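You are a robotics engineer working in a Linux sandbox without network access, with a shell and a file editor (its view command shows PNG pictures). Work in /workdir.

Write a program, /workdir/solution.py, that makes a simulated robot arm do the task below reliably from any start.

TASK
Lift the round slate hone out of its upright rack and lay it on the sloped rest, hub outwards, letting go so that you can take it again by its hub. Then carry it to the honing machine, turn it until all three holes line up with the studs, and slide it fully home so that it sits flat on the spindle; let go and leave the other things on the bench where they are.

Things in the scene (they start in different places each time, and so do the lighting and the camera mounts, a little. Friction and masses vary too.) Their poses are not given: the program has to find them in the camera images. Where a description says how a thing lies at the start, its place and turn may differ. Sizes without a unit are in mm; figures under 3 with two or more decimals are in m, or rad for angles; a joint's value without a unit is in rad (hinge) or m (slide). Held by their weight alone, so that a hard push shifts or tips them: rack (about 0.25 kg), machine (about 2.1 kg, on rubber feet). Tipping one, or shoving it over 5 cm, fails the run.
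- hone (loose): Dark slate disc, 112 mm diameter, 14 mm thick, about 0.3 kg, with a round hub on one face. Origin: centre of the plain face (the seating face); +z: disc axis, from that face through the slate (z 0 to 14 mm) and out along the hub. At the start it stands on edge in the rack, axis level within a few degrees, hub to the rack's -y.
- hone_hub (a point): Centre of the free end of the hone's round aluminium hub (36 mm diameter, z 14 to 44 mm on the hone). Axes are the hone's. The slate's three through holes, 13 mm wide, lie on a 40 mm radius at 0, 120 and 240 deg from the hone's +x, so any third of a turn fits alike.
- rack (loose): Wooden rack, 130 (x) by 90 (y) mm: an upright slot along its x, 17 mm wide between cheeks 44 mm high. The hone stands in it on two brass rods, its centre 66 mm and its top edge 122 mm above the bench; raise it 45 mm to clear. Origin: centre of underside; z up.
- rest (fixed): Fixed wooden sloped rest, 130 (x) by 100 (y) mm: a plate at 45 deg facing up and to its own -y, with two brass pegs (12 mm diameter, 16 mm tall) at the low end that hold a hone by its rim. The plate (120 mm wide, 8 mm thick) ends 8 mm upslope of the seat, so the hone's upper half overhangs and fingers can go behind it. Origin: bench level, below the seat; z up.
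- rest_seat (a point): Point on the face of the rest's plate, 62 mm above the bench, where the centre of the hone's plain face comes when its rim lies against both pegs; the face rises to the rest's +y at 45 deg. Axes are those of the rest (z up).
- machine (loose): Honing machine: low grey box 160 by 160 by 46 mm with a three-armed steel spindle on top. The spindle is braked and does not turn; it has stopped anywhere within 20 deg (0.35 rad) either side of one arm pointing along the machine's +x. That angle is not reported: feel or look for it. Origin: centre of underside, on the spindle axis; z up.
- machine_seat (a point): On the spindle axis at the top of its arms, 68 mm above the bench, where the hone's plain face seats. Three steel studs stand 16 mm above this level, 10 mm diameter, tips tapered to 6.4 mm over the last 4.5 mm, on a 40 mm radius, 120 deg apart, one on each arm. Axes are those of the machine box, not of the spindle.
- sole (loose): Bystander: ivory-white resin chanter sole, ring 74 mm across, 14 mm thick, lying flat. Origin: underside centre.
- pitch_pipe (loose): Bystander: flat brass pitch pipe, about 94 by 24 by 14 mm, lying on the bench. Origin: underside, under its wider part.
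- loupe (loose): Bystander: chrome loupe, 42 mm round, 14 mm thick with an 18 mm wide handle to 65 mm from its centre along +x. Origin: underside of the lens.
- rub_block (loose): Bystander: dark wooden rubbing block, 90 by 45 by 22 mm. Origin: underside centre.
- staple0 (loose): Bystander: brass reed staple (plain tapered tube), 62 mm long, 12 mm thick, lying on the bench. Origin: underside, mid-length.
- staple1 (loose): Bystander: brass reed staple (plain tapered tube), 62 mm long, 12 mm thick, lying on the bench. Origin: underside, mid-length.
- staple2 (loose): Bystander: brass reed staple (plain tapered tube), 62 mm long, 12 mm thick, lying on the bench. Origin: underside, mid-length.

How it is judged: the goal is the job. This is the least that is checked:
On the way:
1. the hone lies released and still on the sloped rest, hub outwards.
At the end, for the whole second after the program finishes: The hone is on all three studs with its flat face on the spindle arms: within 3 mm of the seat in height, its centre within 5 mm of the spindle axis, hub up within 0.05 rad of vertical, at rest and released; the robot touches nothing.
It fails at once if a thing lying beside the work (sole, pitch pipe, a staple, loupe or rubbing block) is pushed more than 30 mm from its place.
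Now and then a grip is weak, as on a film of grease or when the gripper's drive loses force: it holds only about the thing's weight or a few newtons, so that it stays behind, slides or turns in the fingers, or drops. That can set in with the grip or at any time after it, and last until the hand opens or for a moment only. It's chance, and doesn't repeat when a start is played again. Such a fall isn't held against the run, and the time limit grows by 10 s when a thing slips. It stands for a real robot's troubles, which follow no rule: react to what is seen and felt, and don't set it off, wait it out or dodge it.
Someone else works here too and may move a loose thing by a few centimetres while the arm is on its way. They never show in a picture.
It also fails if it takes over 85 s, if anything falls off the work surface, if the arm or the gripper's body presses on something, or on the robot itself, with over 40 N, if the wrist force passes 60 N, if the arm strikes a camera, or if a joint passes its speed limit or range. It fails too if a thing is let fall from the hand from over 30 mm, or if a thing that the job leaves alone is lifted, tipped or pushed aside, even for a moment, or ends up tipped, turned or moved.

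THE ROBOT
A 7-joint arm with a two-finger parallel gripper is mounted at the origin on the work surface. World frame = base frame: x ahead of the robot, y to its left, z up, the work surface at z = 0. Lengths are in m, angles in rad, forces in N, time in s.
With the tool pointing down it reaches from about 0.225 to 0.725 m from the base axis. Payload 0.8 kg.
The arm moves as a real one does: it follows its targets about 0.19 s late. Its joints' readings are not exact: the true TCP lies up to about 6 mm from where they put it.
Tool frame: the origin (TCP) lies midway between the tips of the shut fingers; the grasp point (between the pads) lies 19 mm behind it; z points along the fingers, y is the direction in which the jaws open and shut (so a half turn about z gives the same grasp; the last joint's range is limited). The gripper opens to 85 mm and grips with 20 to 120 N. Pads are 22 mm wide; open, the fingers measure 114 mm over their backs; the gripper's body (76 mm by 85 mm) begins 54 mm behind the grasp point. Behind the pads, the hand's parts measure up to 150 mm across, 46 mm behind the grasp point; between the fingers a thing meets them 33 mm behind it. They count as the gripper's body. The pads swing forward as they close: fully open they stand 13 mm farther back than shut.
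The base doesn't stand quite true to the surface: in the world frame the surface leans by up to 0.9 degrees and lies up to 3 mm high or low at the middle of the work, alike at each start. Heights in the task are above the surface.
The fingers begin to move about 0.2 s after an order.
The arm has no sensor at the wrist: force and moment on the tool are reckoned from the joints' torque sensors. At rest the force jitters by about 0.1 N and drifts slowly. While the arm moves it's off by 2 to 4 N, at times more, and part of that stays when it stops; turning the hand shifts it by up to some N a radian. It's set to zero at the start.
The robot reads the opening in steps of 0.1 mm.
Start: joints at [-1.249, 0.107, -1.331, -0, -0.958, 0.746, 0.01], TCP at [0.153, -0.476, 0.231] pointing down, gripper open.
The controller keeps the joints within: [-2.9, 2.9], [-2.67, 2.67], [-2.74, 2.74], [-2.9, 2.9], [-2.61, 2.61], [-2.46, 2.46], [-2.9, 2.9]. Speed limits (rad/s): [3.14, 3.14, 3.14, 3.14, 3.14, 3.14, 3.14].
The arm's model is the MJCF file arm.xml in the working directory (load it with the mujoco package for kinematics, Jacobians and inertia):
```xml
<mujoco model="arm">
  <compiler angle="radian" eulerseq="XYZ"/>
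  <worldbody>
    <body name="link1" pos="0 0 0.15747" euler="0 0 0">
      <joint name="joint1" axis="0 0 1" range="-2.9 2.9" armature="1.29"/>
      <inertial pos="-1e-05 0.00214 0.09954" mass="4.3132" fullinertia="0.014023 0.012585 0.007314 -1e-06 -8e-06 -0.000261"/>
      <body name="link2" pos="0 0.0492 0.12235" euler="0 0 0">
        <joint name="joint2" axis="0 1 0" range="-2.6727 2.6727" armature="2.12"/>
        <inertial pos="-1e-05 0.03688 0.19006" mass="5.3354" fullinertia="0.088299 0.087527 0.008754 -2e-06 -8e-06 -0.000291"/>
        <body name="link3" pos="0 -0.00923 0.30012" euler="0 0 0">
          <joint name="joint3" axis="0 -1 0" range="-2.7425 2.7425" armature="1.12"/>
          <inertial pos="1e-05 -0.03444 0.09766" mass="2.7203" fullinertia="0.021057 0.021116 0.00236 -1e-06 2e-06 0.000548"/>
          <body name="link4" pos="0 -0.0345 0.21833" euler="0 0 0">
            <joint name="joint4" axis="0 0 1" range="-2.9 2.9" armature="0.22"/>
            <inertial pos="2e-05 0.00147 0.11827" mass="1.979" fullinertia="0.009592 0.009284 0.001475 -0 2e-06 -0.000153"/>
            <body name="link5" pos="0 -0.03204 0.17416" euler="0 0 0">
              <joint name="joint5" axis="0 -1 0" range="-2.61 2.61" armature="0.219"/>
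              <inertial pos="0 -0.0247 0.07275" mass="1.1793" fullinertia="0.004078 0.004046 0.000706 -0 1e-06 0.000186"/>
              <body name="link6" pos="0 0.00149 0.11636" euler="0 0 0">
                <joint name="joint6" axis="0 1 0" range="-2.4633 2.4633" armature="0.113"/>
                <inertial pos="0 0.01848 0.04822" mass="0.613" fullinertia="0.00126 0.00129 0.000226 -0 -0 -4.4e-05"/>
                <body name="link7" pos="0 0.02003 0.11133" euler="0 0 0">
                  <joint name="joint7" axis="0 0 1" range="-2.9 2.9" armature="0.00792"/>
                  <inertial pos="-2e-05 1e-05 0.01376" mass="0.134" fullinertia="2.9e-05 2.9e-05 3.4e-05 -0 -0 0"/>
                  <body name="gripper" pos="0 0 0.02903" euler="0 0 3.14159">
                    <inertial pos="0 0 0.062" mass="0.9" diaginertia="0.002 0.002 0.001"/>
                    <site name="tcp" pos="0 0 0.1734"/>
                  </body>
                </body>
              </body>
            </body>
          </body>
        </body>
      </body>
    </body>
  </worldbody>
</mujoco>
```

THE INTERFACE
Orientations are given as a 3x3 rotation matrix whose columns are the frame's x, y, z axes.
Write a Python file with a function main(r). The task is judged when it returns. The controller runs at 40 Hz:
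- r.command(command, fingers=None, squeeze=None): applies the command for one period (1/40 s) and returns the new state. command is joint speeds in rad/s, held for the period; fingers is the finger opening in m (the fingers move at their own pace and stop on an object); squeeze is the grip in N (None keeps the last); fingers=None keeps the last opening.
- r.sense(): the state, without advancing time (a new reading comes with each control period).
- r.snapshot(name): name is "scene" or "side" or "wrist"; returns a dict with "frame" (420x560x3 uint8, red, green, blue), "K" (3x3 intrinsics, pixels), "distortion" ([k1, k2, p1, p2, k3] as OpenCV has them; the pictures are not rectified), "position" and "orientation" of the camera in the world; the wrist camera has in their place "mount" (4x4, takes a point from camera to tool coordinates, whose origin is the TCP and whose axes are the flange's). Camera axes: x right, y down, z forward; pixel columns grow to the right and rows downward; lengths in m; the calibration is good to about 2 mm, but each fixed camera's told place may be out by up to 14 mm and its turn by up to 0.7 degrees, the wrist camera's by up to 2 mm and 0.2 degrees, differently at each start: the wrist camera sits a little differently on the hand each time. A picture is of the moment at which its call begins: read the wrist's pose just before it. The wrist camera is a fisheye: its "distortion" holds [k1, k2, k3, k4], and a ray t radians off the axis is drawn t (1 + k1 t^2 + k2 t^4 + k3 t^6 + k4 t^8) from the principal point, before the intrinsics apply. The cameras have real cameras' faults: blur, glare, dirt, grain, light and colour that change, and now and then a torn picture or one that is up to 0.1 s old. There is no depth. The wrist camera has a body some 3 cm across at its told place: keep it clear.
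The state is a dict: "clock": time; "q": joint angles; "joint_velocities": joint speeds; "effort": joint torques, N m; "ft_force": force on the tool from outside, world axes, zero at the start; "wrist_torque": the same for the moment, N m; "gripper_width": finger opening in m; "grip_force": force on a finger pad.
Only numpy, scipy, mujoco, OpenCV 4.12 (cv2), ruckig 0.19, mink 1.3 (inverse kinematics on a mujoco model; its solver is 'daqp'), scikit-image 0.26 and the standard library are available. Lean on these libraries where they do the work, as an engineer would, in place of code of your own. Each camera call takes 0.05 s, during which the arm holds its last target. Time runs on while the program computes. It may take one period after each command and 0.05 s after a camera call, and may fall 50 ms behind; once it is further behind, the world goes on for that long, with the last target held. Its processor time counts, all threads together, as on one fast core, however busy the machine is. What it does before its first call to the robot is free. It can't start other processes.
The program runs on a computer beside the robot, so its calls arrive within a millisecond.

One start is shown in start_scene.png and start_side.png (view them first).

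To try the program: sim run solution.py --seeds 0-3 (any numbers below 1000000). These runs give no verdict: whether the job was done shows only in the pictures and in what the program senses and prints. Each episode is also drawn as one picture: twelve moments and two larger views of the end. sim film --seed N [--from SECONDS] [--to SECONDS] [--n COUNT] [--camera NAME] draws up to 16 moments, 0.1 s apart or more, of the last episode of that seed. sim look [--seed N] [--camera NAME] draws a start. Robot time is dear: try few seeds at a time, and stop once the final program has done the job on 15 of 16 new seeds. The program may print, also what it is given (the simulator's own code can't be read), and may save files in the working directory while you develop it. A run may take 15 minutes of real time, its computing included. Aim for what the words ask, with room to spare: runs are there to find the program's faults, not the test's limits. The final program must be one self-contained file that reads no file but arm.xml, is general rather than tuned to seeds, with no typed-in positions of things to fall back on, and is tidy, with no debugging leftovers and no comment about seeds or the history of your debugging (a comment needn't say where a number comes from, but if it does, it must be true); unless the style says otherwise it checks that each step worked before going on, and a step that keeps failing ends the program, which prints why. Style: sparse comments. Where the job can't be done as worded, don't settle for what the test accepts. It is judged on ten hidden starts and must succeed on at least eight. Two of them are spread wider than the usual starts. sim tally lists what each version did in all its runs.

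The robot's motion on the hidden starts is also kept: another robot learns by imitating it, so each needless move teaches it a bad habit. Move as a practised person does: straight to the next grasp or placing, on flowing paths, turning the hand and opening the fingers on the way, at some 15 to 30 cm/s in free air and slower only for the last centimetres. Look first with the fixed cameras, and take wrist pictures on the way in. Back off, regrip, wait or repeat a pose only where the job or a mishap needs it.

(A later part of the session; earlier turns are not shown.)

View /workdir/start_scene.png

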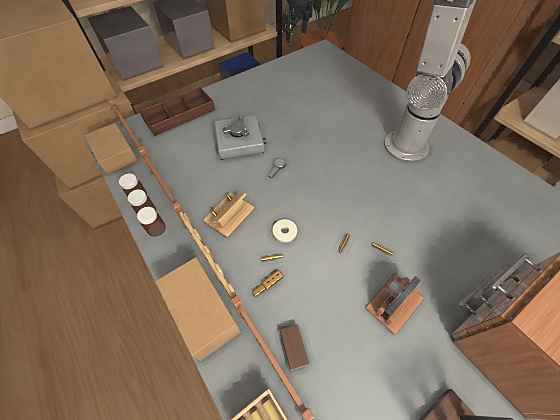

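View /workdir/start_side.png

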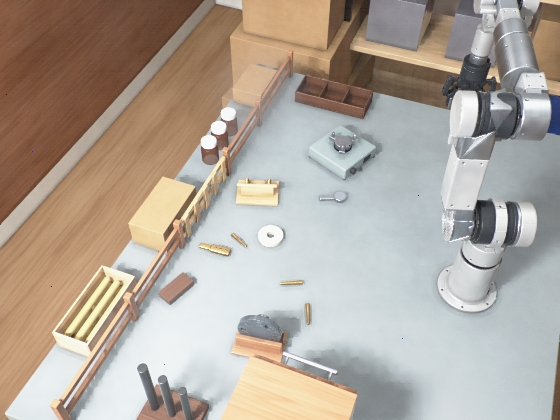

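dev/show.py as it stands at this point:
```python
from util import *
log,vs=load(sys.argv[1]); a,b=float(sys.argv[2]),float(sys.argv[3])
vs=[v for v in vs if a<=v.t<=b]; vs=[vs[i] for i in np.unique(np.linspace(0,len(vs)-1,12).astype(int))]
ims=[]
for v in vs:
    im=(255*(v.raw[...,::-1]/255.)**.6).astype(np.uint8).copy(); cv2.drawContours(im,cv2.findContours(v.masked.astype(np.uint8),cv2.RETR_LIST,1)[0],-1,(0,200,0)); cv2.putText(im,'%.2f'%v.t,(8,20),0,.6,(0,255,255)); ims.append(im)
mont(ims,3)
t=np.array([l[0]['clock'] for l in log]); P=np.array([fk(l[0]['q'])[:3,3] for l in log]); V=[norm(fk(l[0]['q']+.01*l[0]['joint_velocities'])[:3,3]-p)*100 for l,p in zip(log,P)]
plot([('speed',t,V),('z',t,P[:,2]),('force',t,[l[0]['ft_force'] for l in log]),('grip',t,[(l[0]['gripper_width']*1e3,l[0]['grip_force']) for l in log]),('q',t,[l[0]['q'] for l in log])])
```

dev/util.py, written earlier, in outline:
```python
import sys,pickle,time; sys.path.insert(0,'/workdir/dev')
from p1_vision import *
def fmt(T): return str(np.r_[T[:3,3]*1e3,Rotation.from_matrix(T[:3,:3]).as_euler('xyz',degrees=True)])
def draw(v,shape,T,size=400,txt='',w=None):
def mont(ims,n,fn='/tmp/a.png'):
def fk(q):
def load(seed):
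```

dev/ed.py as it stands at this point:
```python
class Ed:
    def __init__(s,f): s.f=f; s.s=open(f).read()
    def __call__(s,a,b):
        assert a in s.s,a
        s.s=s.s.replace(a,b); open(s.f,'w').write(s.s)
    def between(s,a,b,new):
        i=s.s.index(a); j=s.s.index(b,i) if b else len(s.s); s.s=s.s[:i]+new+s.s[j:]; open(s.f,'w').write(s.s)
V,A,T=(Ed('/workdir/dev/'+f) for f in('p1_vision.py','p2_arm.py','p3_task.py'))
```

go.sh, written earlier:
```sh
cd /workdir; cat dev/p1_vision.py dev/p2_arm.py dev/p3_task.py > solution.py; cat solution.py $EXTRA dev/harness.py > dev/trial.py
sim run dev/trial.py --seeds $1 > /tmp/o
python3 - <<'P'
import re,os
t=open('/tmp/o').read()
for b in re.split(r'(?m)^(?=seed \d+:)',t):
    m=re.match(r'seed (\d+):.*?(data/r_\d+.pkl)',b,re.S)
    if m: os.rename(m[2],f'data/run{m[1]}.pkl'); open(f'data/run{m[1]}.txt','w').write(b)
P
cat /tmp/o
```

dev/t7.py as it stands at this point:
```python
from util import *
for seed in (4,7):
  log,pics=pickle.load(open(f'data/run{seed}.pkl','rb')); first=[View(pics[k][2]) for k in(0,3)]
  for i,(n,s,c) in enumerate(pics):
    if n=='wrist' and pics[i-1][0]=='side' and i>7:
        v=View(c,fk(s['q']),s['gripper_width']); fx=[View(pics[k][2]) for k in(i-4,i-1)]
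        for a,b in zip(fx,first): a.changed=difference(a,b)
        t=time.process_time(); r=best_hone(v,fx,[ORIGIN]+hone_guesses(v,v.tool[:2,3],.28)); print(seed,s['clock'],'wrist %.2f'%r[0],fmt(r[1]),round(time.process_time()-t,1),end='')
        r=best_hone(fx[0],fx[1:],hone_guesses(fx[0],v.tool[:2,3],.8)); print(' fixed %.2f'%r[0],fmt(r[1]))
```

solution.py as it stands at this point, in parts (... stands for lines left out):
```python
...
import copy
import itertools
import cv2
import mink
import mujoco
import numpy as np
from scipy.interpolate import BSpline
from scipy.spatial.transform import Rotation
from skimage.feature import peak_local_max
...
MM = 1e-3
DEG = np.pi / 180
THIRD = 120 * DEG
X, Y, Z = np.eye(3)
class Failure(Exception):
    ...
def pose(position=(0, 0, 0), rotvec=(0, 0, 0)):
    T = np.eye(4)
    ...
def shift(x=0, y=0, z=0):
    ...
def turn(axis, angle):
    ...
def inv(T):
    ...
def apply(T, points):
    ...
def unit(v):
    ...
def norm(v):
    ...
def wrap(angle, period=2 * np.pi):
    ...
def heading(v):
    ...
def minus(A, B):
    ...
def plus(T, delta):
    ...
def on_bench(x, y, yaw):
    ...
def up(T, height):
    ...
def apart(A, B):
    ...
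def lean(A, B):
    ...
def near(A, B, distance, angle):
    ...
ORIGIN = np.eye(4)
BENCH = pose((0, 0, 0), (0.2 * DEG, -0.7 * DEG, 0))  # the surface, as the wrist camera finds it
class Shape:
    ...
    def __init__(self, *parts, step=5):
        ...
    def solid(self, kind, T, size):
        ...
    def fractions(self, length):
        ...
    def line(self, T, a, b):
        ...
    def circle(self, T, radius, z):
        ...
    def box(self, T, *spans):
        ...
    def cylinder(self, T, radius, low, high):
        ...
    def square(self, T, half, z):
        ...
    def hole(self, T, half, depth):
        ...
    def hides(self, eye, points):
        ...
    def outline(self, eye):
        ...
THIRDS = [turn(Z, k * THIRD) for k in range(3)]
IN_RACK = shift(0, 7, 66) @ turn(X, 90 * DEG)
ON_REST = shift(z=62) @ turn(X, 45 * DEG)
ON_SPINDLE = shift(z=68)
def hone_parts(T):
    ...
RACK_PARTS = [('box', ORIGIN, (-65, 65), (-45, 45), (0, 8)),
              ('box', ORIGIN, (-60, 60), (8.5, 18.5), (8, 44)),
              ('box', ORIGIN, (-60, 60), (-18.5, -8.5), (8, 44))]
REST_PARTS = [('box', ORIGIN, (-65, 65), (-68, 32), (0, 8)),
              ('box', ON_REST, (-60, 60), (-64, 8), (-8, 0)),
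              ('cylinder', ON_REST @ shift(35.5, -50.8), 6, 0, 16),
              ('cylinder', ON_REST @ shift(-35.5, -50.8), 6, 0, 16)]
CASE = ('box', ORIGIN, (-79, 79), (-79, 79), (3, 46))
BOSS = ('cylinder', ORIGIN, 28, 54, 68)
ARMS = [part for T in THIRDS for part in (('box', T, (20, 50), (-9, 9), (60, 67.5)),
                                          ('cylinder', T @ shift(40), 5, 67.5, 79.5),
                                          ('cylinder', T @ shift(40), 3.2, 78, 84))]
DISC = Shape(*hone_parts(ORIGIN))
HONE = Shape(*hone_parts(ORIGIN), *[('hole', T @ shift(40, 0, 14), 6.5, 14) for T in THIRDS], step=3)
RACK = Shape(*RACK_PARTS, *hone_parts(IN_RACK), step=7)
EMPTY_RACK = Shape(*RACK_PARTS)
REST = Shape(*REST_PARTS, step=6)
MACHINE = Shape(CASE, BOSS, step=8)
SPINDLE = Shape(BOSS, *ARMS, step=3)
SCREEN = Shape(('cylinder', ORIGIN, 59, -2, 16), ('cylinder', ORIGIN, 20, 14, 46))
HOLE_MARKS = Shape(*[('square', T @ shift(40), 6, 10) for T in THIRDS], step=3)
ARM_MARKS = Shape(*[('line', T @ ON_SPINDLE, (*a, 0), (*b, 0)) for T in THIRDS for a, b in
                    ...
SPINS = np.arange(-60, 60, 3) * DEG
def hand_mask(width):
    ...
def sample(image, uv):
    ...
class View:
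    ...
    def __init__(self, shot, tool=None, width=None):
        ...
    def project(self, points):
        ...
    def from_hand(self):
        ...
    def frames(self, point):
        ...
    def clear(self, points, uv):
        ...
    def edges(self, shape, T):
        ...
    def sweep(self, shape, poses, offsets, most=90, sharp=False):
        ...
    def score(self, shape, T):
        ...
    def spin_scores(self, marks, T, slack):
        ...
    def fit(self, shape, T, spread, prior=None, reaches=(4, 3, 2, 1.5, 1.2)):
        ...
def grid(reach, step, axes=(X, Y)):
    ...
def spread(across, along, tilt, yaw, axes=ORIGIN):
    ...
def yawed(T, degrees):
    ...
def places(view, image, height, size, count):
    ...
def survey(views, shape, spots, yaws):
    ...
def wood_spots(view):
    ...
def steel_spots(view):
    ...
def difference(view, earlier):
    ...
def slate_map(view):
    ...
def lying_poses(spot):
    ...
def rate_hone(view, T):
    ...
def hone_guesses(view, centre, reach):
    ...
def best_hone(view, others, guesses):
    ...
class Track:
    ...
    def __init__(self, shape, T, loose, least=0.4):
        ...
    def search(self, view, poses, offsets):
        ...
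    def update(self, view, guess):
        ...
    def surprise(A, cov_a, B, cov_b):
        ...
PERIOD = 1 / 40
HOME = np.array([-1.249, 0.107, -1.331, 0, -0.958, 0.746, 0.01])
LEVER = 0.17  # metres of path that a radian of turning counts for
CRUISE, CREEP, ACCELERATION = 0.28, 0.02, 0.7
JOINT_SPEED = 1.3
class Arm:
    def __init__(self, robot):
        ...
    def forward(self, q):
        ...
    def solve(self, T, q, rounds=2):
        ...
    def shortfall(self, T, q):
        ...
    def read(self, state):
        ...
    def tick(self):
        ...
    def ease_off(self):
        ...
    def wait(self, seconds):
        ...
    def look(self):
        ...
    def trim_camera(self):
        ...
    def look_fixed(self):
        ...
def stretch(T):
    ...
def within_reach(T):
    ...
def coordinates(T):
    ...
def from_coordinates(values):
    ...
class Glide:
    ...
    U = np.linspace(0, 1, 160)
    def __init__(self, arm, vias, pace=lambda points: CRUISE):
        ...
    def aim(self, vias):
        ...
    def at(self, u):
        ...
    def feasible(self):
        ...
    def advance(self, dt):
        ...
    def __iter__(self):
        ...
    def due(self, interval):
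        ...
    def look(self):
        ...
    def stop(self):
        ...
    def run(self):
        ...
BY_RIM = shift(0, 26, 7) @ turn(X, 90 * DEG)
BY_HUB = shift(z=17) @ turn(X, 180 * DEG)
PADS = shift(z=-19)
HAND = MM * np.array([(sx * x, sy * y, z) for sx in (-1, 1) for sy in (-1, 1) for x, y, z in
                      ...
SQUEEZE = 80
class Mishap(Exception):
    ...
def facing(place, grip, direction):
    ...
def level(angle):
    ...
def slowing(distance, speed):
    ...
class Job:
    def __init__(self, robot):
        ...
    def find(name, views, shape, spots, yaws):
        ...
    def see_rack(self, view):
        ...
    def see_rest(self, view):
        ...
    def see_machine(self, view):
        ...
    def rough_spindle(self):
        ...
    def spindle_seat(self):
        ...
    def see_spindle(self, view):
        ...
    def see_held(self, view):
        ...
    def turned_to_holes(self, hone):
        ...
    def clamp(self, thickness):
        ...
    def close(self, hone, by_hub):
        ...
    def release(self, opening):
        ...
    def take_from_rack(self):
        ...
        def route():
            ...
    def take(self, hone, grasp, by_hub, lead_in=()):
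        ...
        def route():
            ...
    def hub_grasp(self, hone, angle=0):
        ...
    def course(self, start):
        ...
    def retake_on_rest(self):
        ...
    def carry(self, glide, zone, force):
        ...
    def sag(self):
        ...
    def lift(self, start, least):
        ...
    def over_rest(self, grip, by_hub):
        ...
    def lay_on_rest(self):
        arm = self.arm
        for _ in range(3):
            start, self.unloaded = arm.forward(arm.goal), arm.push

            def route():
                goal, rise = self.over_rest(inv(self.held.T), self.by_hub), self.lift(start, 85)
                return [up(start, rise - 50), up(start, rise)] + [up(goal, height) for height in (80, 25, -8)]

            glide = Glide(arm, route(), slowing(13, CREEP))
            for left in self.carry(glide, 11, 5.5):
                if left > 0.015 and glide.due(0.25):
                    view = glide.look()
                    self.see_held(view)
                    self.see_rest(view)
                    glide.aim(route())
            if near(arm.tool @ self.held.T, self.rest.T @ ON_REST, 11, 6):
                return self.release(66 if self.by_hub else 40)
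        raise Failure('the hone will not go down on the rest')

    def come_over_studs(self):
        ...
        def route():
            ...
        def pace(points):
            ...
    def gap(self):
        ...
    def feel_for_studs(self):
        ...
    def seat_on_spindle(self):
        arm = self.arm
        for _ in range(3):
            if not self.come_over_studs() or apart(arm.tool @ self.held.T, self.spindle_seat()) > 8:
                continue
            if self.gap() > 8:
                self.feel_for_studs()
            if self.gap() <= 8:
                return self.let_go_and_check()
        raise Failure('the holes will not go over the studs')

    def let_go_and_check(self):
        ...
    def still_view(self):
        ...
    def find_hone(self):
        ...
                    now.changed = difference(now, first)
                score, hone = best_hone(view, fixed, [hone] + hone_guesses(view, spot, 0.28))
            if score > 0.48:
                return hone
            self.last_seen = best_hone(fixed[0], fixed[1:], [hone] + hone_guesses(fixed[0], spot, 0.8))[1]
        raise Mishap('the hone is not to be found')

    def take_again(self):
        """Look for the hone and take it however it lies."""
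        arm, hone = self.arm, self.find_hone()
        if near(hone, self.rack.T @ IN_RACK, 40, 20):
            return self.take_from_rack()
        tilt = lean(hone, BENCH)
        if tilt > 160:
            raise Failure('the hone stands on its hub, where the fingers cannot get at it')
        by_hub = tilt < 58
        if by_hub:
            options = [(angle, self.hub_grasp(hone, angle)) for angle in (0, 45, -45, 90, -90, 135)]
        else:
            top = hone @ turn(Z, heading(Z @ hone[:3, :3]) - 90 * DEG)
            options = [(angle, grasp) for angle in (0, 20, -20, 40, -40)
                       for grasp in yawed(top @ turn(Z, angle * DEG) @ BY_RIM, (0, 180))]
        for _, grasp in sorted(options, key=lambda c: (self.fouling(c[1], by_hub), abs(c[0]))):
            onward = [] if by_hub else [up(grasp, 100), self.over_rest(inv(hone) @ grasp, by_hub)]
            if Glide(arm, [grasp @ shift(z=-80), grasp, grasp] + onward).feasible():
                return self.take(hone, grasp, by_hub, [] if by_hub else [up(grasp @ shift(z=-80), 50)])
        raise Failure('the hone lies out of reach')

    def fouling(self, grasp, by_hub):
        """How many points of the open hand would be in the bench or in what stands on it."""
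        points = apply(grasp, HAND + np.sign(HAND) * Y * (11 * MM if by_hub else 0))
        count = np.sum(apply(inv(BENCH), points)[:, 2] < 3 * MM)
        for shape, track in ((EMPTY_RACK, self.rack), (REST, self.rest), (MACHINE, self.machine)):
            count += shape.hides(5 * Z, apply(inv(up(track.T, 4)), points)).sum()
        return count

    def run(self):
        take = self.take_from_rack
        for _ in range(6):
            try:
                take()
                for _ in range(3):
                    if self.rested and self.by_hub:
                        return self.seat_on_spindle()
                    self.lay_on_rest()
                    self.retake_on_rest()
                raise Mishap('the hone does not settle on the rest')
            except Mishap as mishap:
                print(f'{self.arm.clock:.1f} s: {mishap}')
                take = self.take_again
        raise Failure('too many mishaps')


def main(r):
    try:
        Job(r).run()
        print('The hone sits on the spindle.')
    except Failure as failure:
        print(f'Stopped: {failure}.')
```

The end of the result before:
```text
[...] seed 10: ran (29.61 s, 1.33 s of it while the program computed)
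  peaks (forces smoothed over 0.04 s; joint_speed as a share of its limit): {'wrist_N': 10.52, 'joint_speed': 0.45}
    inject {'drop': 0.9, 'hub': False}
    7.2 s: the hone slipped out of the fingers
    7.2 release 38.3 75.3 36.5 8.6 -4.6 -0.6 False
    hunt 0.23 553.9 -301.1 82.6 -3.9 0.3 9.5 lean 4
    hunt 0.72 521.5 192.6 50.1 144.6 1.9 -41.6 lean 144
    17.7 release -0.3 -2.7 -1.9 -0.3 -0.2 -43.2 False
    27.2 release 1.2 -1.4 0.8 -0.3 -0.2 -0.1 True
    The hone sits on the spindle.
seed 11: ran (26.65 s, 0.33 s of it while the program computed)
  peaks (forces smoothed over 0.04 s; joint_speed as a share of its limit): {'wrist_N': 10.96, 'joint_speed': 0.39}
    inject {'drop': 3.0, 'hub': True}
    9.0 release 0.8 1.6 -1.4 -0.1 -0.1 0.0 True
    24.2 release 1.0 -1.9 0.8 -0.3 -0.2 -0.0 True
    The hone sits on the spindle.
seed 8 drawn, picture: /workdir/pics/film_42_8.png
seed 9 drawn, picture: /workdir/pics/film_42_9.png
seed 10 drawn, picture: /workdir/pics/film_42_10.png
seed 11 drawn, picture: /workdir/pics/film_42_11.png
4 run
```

```bash
cd /workdir; export OMP_NUM_THREADS=1 OPENBLAS_NUM_THREADS=1; awk '$1>14.5' data/run11.log | grep HONE | head -12; python3 dev/show.py 11 14 27; sim tally | tail -2
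```

View /tmp/b.png

```text
14.68 HONE    sc 0.68 miss 0 jump 0 raw 0.3 0.0 17.4 -179.7 -0.7 -63.8 | est 0.2 -0.1 17.1 -179.5 -0.2 -63.6 | v 0.00
14.88 HONE    sc 0.63 miss 0 jump 0 raw 0.3 0.1 17.5 -179.9 -1.2 -64.0 | est 0.2 -0.1 17.1 -179.6 -0.2 -63.6 | v 0.00
15.05 HONE    sc 0.76 miss 0 jump 0 raw 0.4 0.1 17.2 -179.5 -0.7 -64.0 | est 0.2 -0.1 17.1 -179.6 -0.3 -63.7 | v 0.00
20.48 HONE    sc 0.54 miss 1 jump 0 raw 0.9 0.4 29.2 179.0 -0.9 -64.0 | est 0.2 -0.1 17.1 -179.6 -0.3 -63.7 | v 0.00
20.75 HONE    sc 0.73 miss 0 jump 1 raw 0.8 0.4 28.6 -180.0 -0.5 -63.5 | est 0.8 0.4 28.8 179.5 -0.7 -63.8 | v 0.00
21.02 HONE    sc 0.69 miss 0 jump 1 raw 0.5 0.2 28.7 180.0 -1.0 -63.5 | est 0.7 0.3 28.8 179.7 -0.8 -63.6 | v 0.00
21.30 HONE    sc 0.71 miss 0 jump 1 raw 0.5 0.1 28.5 -179.8 -0.7 -63.4 | est 0.7 0.3 28.7 179.8 -0.8 -63.6 | v 0.00
21.48 HONE    sc 0.76 miss 0 jump 1 raw 0.6 0.1 28.6 179.9 -0.8 -63.5 | est 0.6 0.2 28.7 179.8 -0.8 -63.6 | v 0.00
21.65 HONE    sc 0.75 miss 1 jump 1 raw -0.7 0.2 33.5 -178.9 -1.1 -63.5 | est 0.6 0.2 28.7 179.8 -0.8 -63.6 | v 0.00
21.82 HONE    sc 0.75 miss 0 jump 2 raw -0.7 0.2 33.3 -178.8 -0.9 -63.5 | est -0.7 0.2 33.4 -178.8 -1.0 -63.5 | v 0.00
22.00 HONE    sc 0.69 miss 0 jump 2 raw -0.8 0.3 33.6 -178.7 -1.1 -63.6 | est -0.7 0.2 33.5 -178.8 -1.0 -63.5 | v 0.00
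22.18 HONE    sc 0.66 miss 0 jump 2 raw -1.0 0.3 34.2 -179.0 -2.0 -63.8 | est -0.8 0.2 33.7 -178.9 -1.3 -63.6 | v 0.00
version 9, dev/trial.py: 4 runs, on seeds 8-11; peak wrist force 11 N, highest fall 74 mm, largest shift of a thing to be left alone 110 mm
The program as it stands hasn't run.
```

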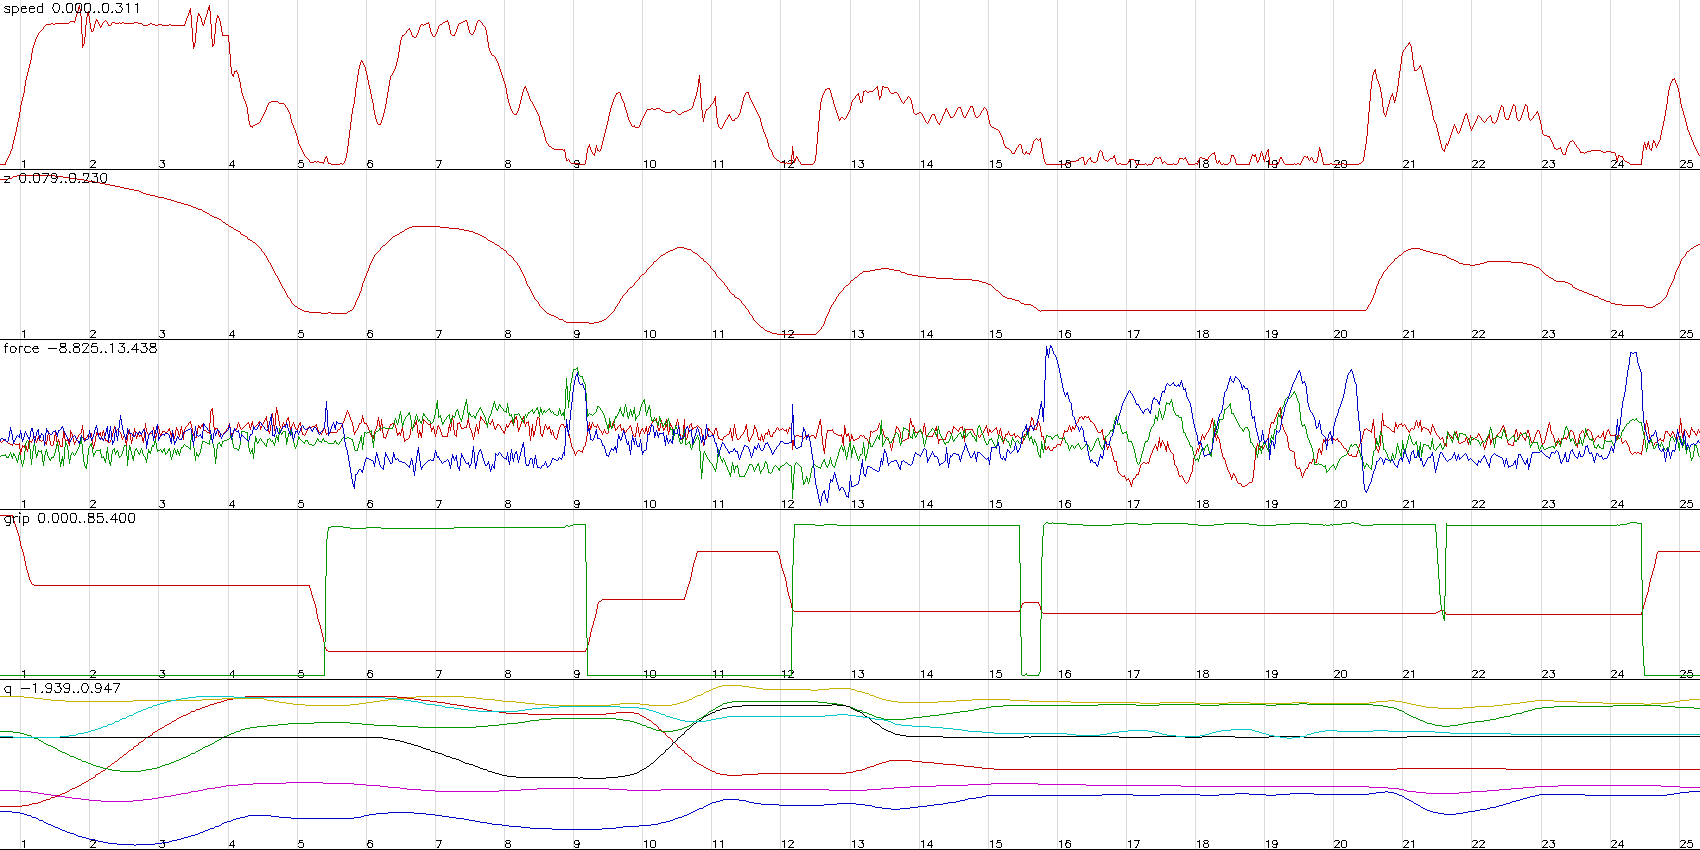

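```bash
cd /workdir; export OMP_NUM_THREADS=1 OPENBLAS_NUM_THREADS=1; cat > dev/t8.py <<'E'
from util import *
ims=[]
for seed in (8,9,10):
    log,pics=pickle.load(open(f'data/run{seed}.pkl','rb')); sc=[c['frame'][150:400,180:440,::-1] for n,s,c in pics if n=='scene']
    film=cv2.resize(cv2.imread(f'pics/film_42_{seed}.png')[450:675,900:1200],(560,420))[150:400,180:440]
    ims+=[cv2.resize(x,None,fx=1.8,fy=1.8) for x in(sc[0],sc[-1],film)]
mont(ims,3)
E
python3 dev/t8.py
PYTHONPATH=dev python3 - <<'E'
from ed import *
T("""            if self.gap() > 8:
                self.feel""","""            for _ in range(3):
                if self.gap() > 8:
                    self.see_held(arm.look())
            if self.gap() > 8:
                self.feel""")
T.between("    def take_again","    def fouling",'''    def take_again(self):
        """Look for the hone and take it however it lies."""
        hone = self.find_hone()
        if lean(hone, BENCH) > 160:
            self.tip_over(hone)
            hone = self.find_hone()
        if near(hone, self.rack.T @ IN_RACK, 40, 20):
            return self.take_from_rack()
        if lean(hone, BENCH) > 160:
            raise Mishap('the hone still stands on its hub')
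        by_hub = lean(hone, BENCH) < 58
        grasp = self.choose_grasp(hone, by_hub)
        if grasp is None:
            raise Failure('the hone lies out of reach')
        self.take(hone, grasp, by_hub, [] if by_hub else [up(grasp @ shift(z=-80), 50)])

    def choose_grasp(self, hone, by_hub):
        if by_hub:
            grasps = [self.hub_grasp(hone, angle) for angle in (0, 45, -45, 90, -90, 135)]
        else:
            top = hone @ turn(Z, heading(Z @ hone[:3, :3]) - 90 * DEG)
            grasps = [grasp for T in yawed(top, (0, 20, -20, 40, -40)) for grasp in yawed(T @ BY_RIM, (0, 180))]
        for grasp in sorted(grasps, key=lambda T: self.fouling(T, by_hub)):
            onward = [] if by_hub else [up(grasp, 100), self.over_rest(inv(hone) @ grasp, by_hub)]
            if Glide(self.arm, [grasp @ shift(z=-80), grasp, grasp] + onward).feasible():
                return grasp
        return None

    def tip_over(self, hone):
        """Press down one side of a hone that stands on its hub, so that the other rises to be gripped."""
        arm = self.arm
        sides = yawed(pose(hone[:3, 3], Z * heading(hone[:2, 3])), (-90, 90, -120, 120, -60, 60, -150, 150))

        def stroke(side):
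            arc = ((44, 70), (44, 10), (44, 0), (55, -9), (62, -20))
            return [side @ shift(out, 0, height) @ turn(X, np.pi) for out, height in arc]

        def crowding(side):
            tipped = side @ shift(31, 0, 2) @ turn(Y, 38 * DEG) @ turn(X, np.pi) @ turn(Z, 90 * DEG)
            return self.fouling(stroke(side)[-1], False) + self.fouling(tipped @ BY_RIM, False)

        arm.fingers, self.last_seen = 0.0, hone
        vias = stroke(min(sides, key=crowding))
        for left in Glide(arm, vias, slowing(35, 1.5 * CREEP)):
            if left > 0.035:
                self.unloaded = arm.push
            elif arm.push - self.unloaded > 10:
                arm.ease_off()
                break
        arm.wait(0.2)
        Glide(arm, [up(arm.tool, 70)]).run()

''')
E
echo '{"419,95":{"drop":1.6,"hub":false}}' > dev/plan.json
EXTRA=dev/inj.py bash dev/go.sh 9 | grep -v -E "data/r_|printed"
```

View /tmp/a.png

```text
seed 9: ran (26.02 s, 0.99 s of it while the program computed)
  peaks (forces smoothed over 0.04 s; joint_speed as a share of its limit): {'wrist_N': 10.98, 'joint_speed': 0.44}; upsets: ['machine was moved 22 mm at 21.0 s']
    inject {'drop': 1.6, 'hub': False}
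    8.0 s: the hone slipped out of the fingers
    8.0 release 4.7 33.3 28.4 0.7 -1.4 -0.9 False
    hunt 0.26 573.3 -342.8 72.1 12.0 -1.9 33.4 lean 12
    hunt 0.78 437.9 220.8 11.7 -4.7 -1.0 0.0 lean 5
    16.3 release 1.3 0.5 0.9 -0.2 -0.1 25.1 True
    23.6 release 1.1 -1.2 0.9 -0.2 -0.2 -0.0 True
    The hone sits on the spindle.
seed 9 drawn, picture: /workdir/pics/film_43_9.png
1 run
```

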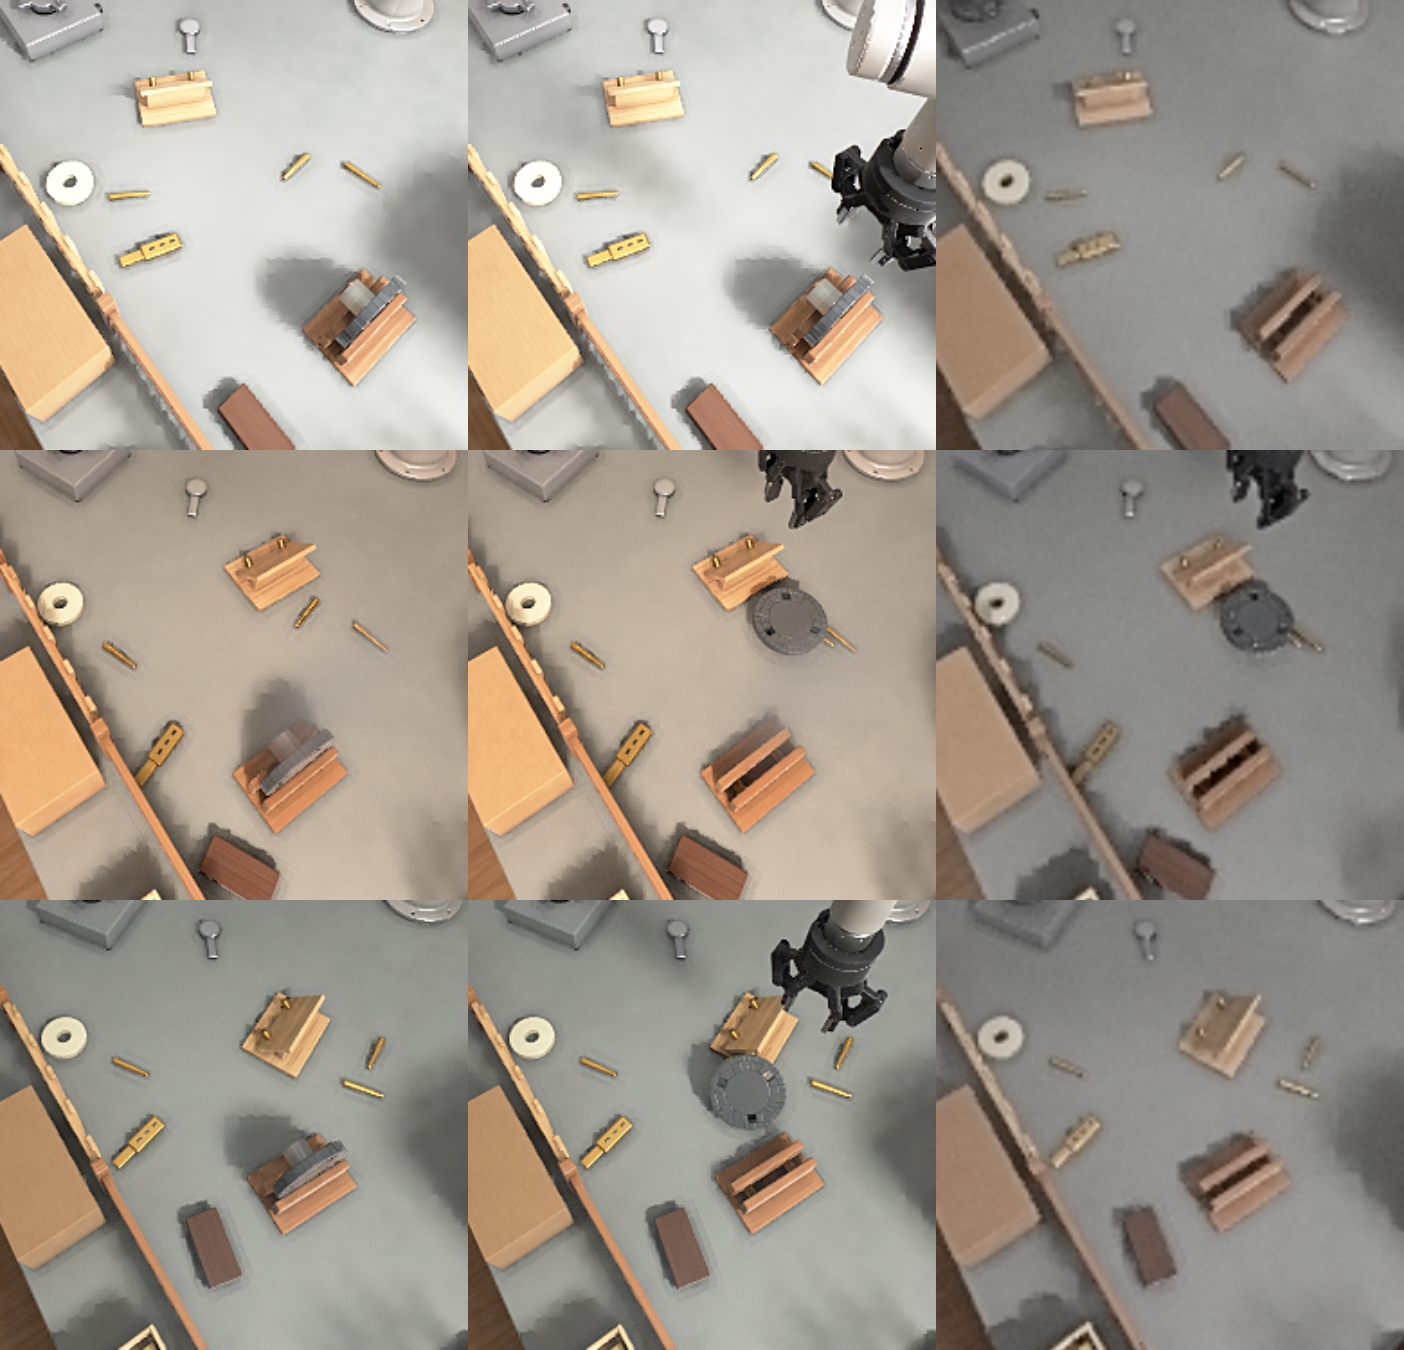

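```bash
cd /workdir; export OMP_NUM_THREADS=1 OPENBLAS_NUM_THREADS=1
PYTHONPATH=dev python3 - <<'E'
from ed import *
T("""        arm = self.arm
        self.touched = False
        for left in itertools.chain(glide, (arm.tick() or 0 for _ in range(8))):""","""        arm = self.arm
        for left in glide.until_arrival():""")
T("                self.touched = True\n","")
V("import itertools\n","")
A("    def due(self",'''    def until_arrival(self):
        """Iterate on for as long as the arm lags behind its target."""
        yield from self
        for _ in range(8):
            self.arm.tick()
            yield 0.0

    def due(self''')
T("self.spindle = self.held = None\n","self.spindle = self.held = self.gripped = self.last_seen = None\n        self.grip_width = self.unloaded = 0.0\n")
T("(80, 25, -8)]\n\n            glide = Glide(arm, route(), slowing(13, CREEP))\n            for left in self.carry(glide, 11, 5.5):\n                if left > 0.015","(80, 25, -10)]\n\n            glide = Glide(arm, route(), slowing(15, CREEP))\n            for left in self.carry(glide, 13, 5.5):\n                if left > 0.017")
T("self.rest.T @ ON_REST, 11, 6)","self.rest.T @ ON_REST, 12, 6)")
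E
cat >> dev/inj.py <<'E'
def _inj2():
    lr=Job.lay_on_rest
    def lay(s):
        if _J['p'].pop('stand',0):
            a=s.arm; st=a.forward(a.goal); G=pose((.56,.13,.06))@turn(Z,-25*DEG)@turn(X,110*DEG)@turn(Z,np.pi)
            Glide(a,[up(st,40),up(st,110),up(G,120),up(G,40),G]).run(); a.wait(.4); s.release(30); Glide(a,[up(G@shift(z=-60),5),up(G@shift(z=-70),100)]).run(); s.last_seen=G; raise Mishap('staged')
        lr(s)
    Job.lay_on_rest=lay
    sr=Job.see_rack
    def see(s,v):
        if _J['p'].get('rack') and apart(v.tool,s.rack.T)>80: v.camera=shift(22,25)@v.camera; v.eye=v.camera[:3,3]
        else: _J['p'].pop('rack',0)
        sr(s,v)
    Job.see_rack=see
_inj2()
E
echo '{"508,-89":{"stand":1},"419,95":{"rack":1}}' > dev/plan.json
EXTRA=dev/inj.py bash dev/go.sh 8-9 | grep -v -E "data/r_|printed"; grep -E "RACK|DISC" data/run9.log | head -12; sim tally | tail -2
```

```text
seed 8: ran (31.18 s, 1.11 s of it while the program computed)
  peaks (forces smoothed over 0.04 s; joint_speed as a share of its limit): {'wrist_N': 9.39, 'joint_speed': 0.47}; upsets: ['machine was moved 16 mm at 26.3 s']
    inject {'stand': 1}
    9.9 release -46.4 117.0 -132.3 -154.9 -3.2 -177.1 None
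    11.2 s: staged
    11.2 release -44.9 242.8 -100.9 -161.8 -7.3 -166.4 None
    hunt 0.24 510.5 -55.4 73.2 47.4 1.5 -26.0 lean 47
    hunt 0.85 540.9 95.5 52.4 140.8 6.5 155.4 lean 141
    21.4 release 0.6 0.4 -1.0 -0.1 -0.4 -10.2 None
    28.8 release 1.1 -0.3 2.0 -0.1 -0.2 -0.0 None
    The hone sits on the spindle.
seed 9: ran (19.47 s, 0.34 s of it while the program computed)
  peaks (forces smoothed over 0.04 s; joint_speed as a share of its limit): {'wrist_N': 11.21, 'joint_speed': 0.43}; upsets: ['machine was moved 22 mm at 14.4 s']
    inject {'rack': 1}
    9.1 release 0.4 3.7 -0.2 -0.0 -0.2 -0.0 None
    17.1 release 1.2 -1.1 1.7 -0.2 -0.2 -0.0 None
    The hone sits on the spindle.
seed 8 drawn, picture: /workdir/pics/film_45_8.png
seed 9 drawn, picture: /workdir/pics/film_45_9.png
2 run
3.64 RACK    sc 0.40 miss 0 jump 0 raw 633.0 351.2 9.8 0.2 -0.6 1.4 | est 632.0 348.7 9.4 0.2 -0.7 1.1 | v 0.27
3.92 RACK    sc 0.39 miss 0 jump 0 raw 635.7 355.8 10.1 0.3 -0.6 1.6 | est 633.0 351.4 9.7 0.2 -0.7 1.3 | v 0.33
4.22 RACK    sc 0.38 miss 0 jump 0 raw 613.6 325.1 11.9 0.4 -0.6 -0.7 | est 630.8 349.0 9.9 0.2 -0.7 1.2 | v 0.27
4.49 RACK    sc 0.55 miss 1 jump 0 raw 613.3 328.8 12.5 1.2 -0.8 0.6 | est 630.8 349.0 9.9 0.2 -0.7 1.2 | v 0.12
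4.64 RACK    sc 0.70 miss 0 jump 1 raw 613.0 328.8 12.0 0.9 -0.9 1.0 | est 613.1 328.8 12.2 1.0 -0.8 0.9 | v 0.06
4.92 RACK    sc 0.67 miss 0 jump 1 raw 612.9 329.1 11.0 1.1 -0.9 0.8 | est 613.1 329.0 11.7 1.1 -0.8 0.9 | v 0.09
5.19 RACK    sc 0.70 miss 0 jump 1 raw 612.8 329.3 11.0 1.4 -1.1 0.9 | est 613.0 329.1 11.5 1.1 -0.9 0.9 | v 0.11
5.97 DISC    sc 0.80 miss 0 jump 0 raw 0.1 -7.8 25.4 -90.2 -0.1 0.3 | est -0.1 -7.7 26.3 -90.2 -0.1 0.2 | v 0.00
6.24 DISC    sc 0.80 miss 0 jump 0 raw 0.2 -7.9 25.2 -90.1 -0.1 0.2 | est -0.0 -7.8 25.9 -90.2 -0.1 0.1 | v 0.00
6.52 DISC    sc 0.77 miss 0 jump 0 raw 0.7 -8.1 24.8 -90.2 -0.1 0.8 | est 0.2 -7.8 25.6 -90.1 -0.1 0.3 | v 0.00
6.79 DISC    sc 0.73 miss 0 jump 0 raw 0.5 -8.4 22.8 -90.0 -0.1 0.0 | est 0.2 -8.0 25.1 -90.1 -0.1 0.2 | v 0.00
7.07 DISC    sc 0.71 miss 0 jump 0 raw -0.7 -7.6 27.0 -89.0 -0.1 0.4 | est 0.1 -7.9 25.4 -89.9 -0.1 0.3 | v 0.00
version 11, dev/trial.py: 2 runs, on seeds 8-9; peak wrist force 11 N, highest fall 1 mm, largest shift of a thing to be left alone 2 mm
The program as it stands hasn't run.
```

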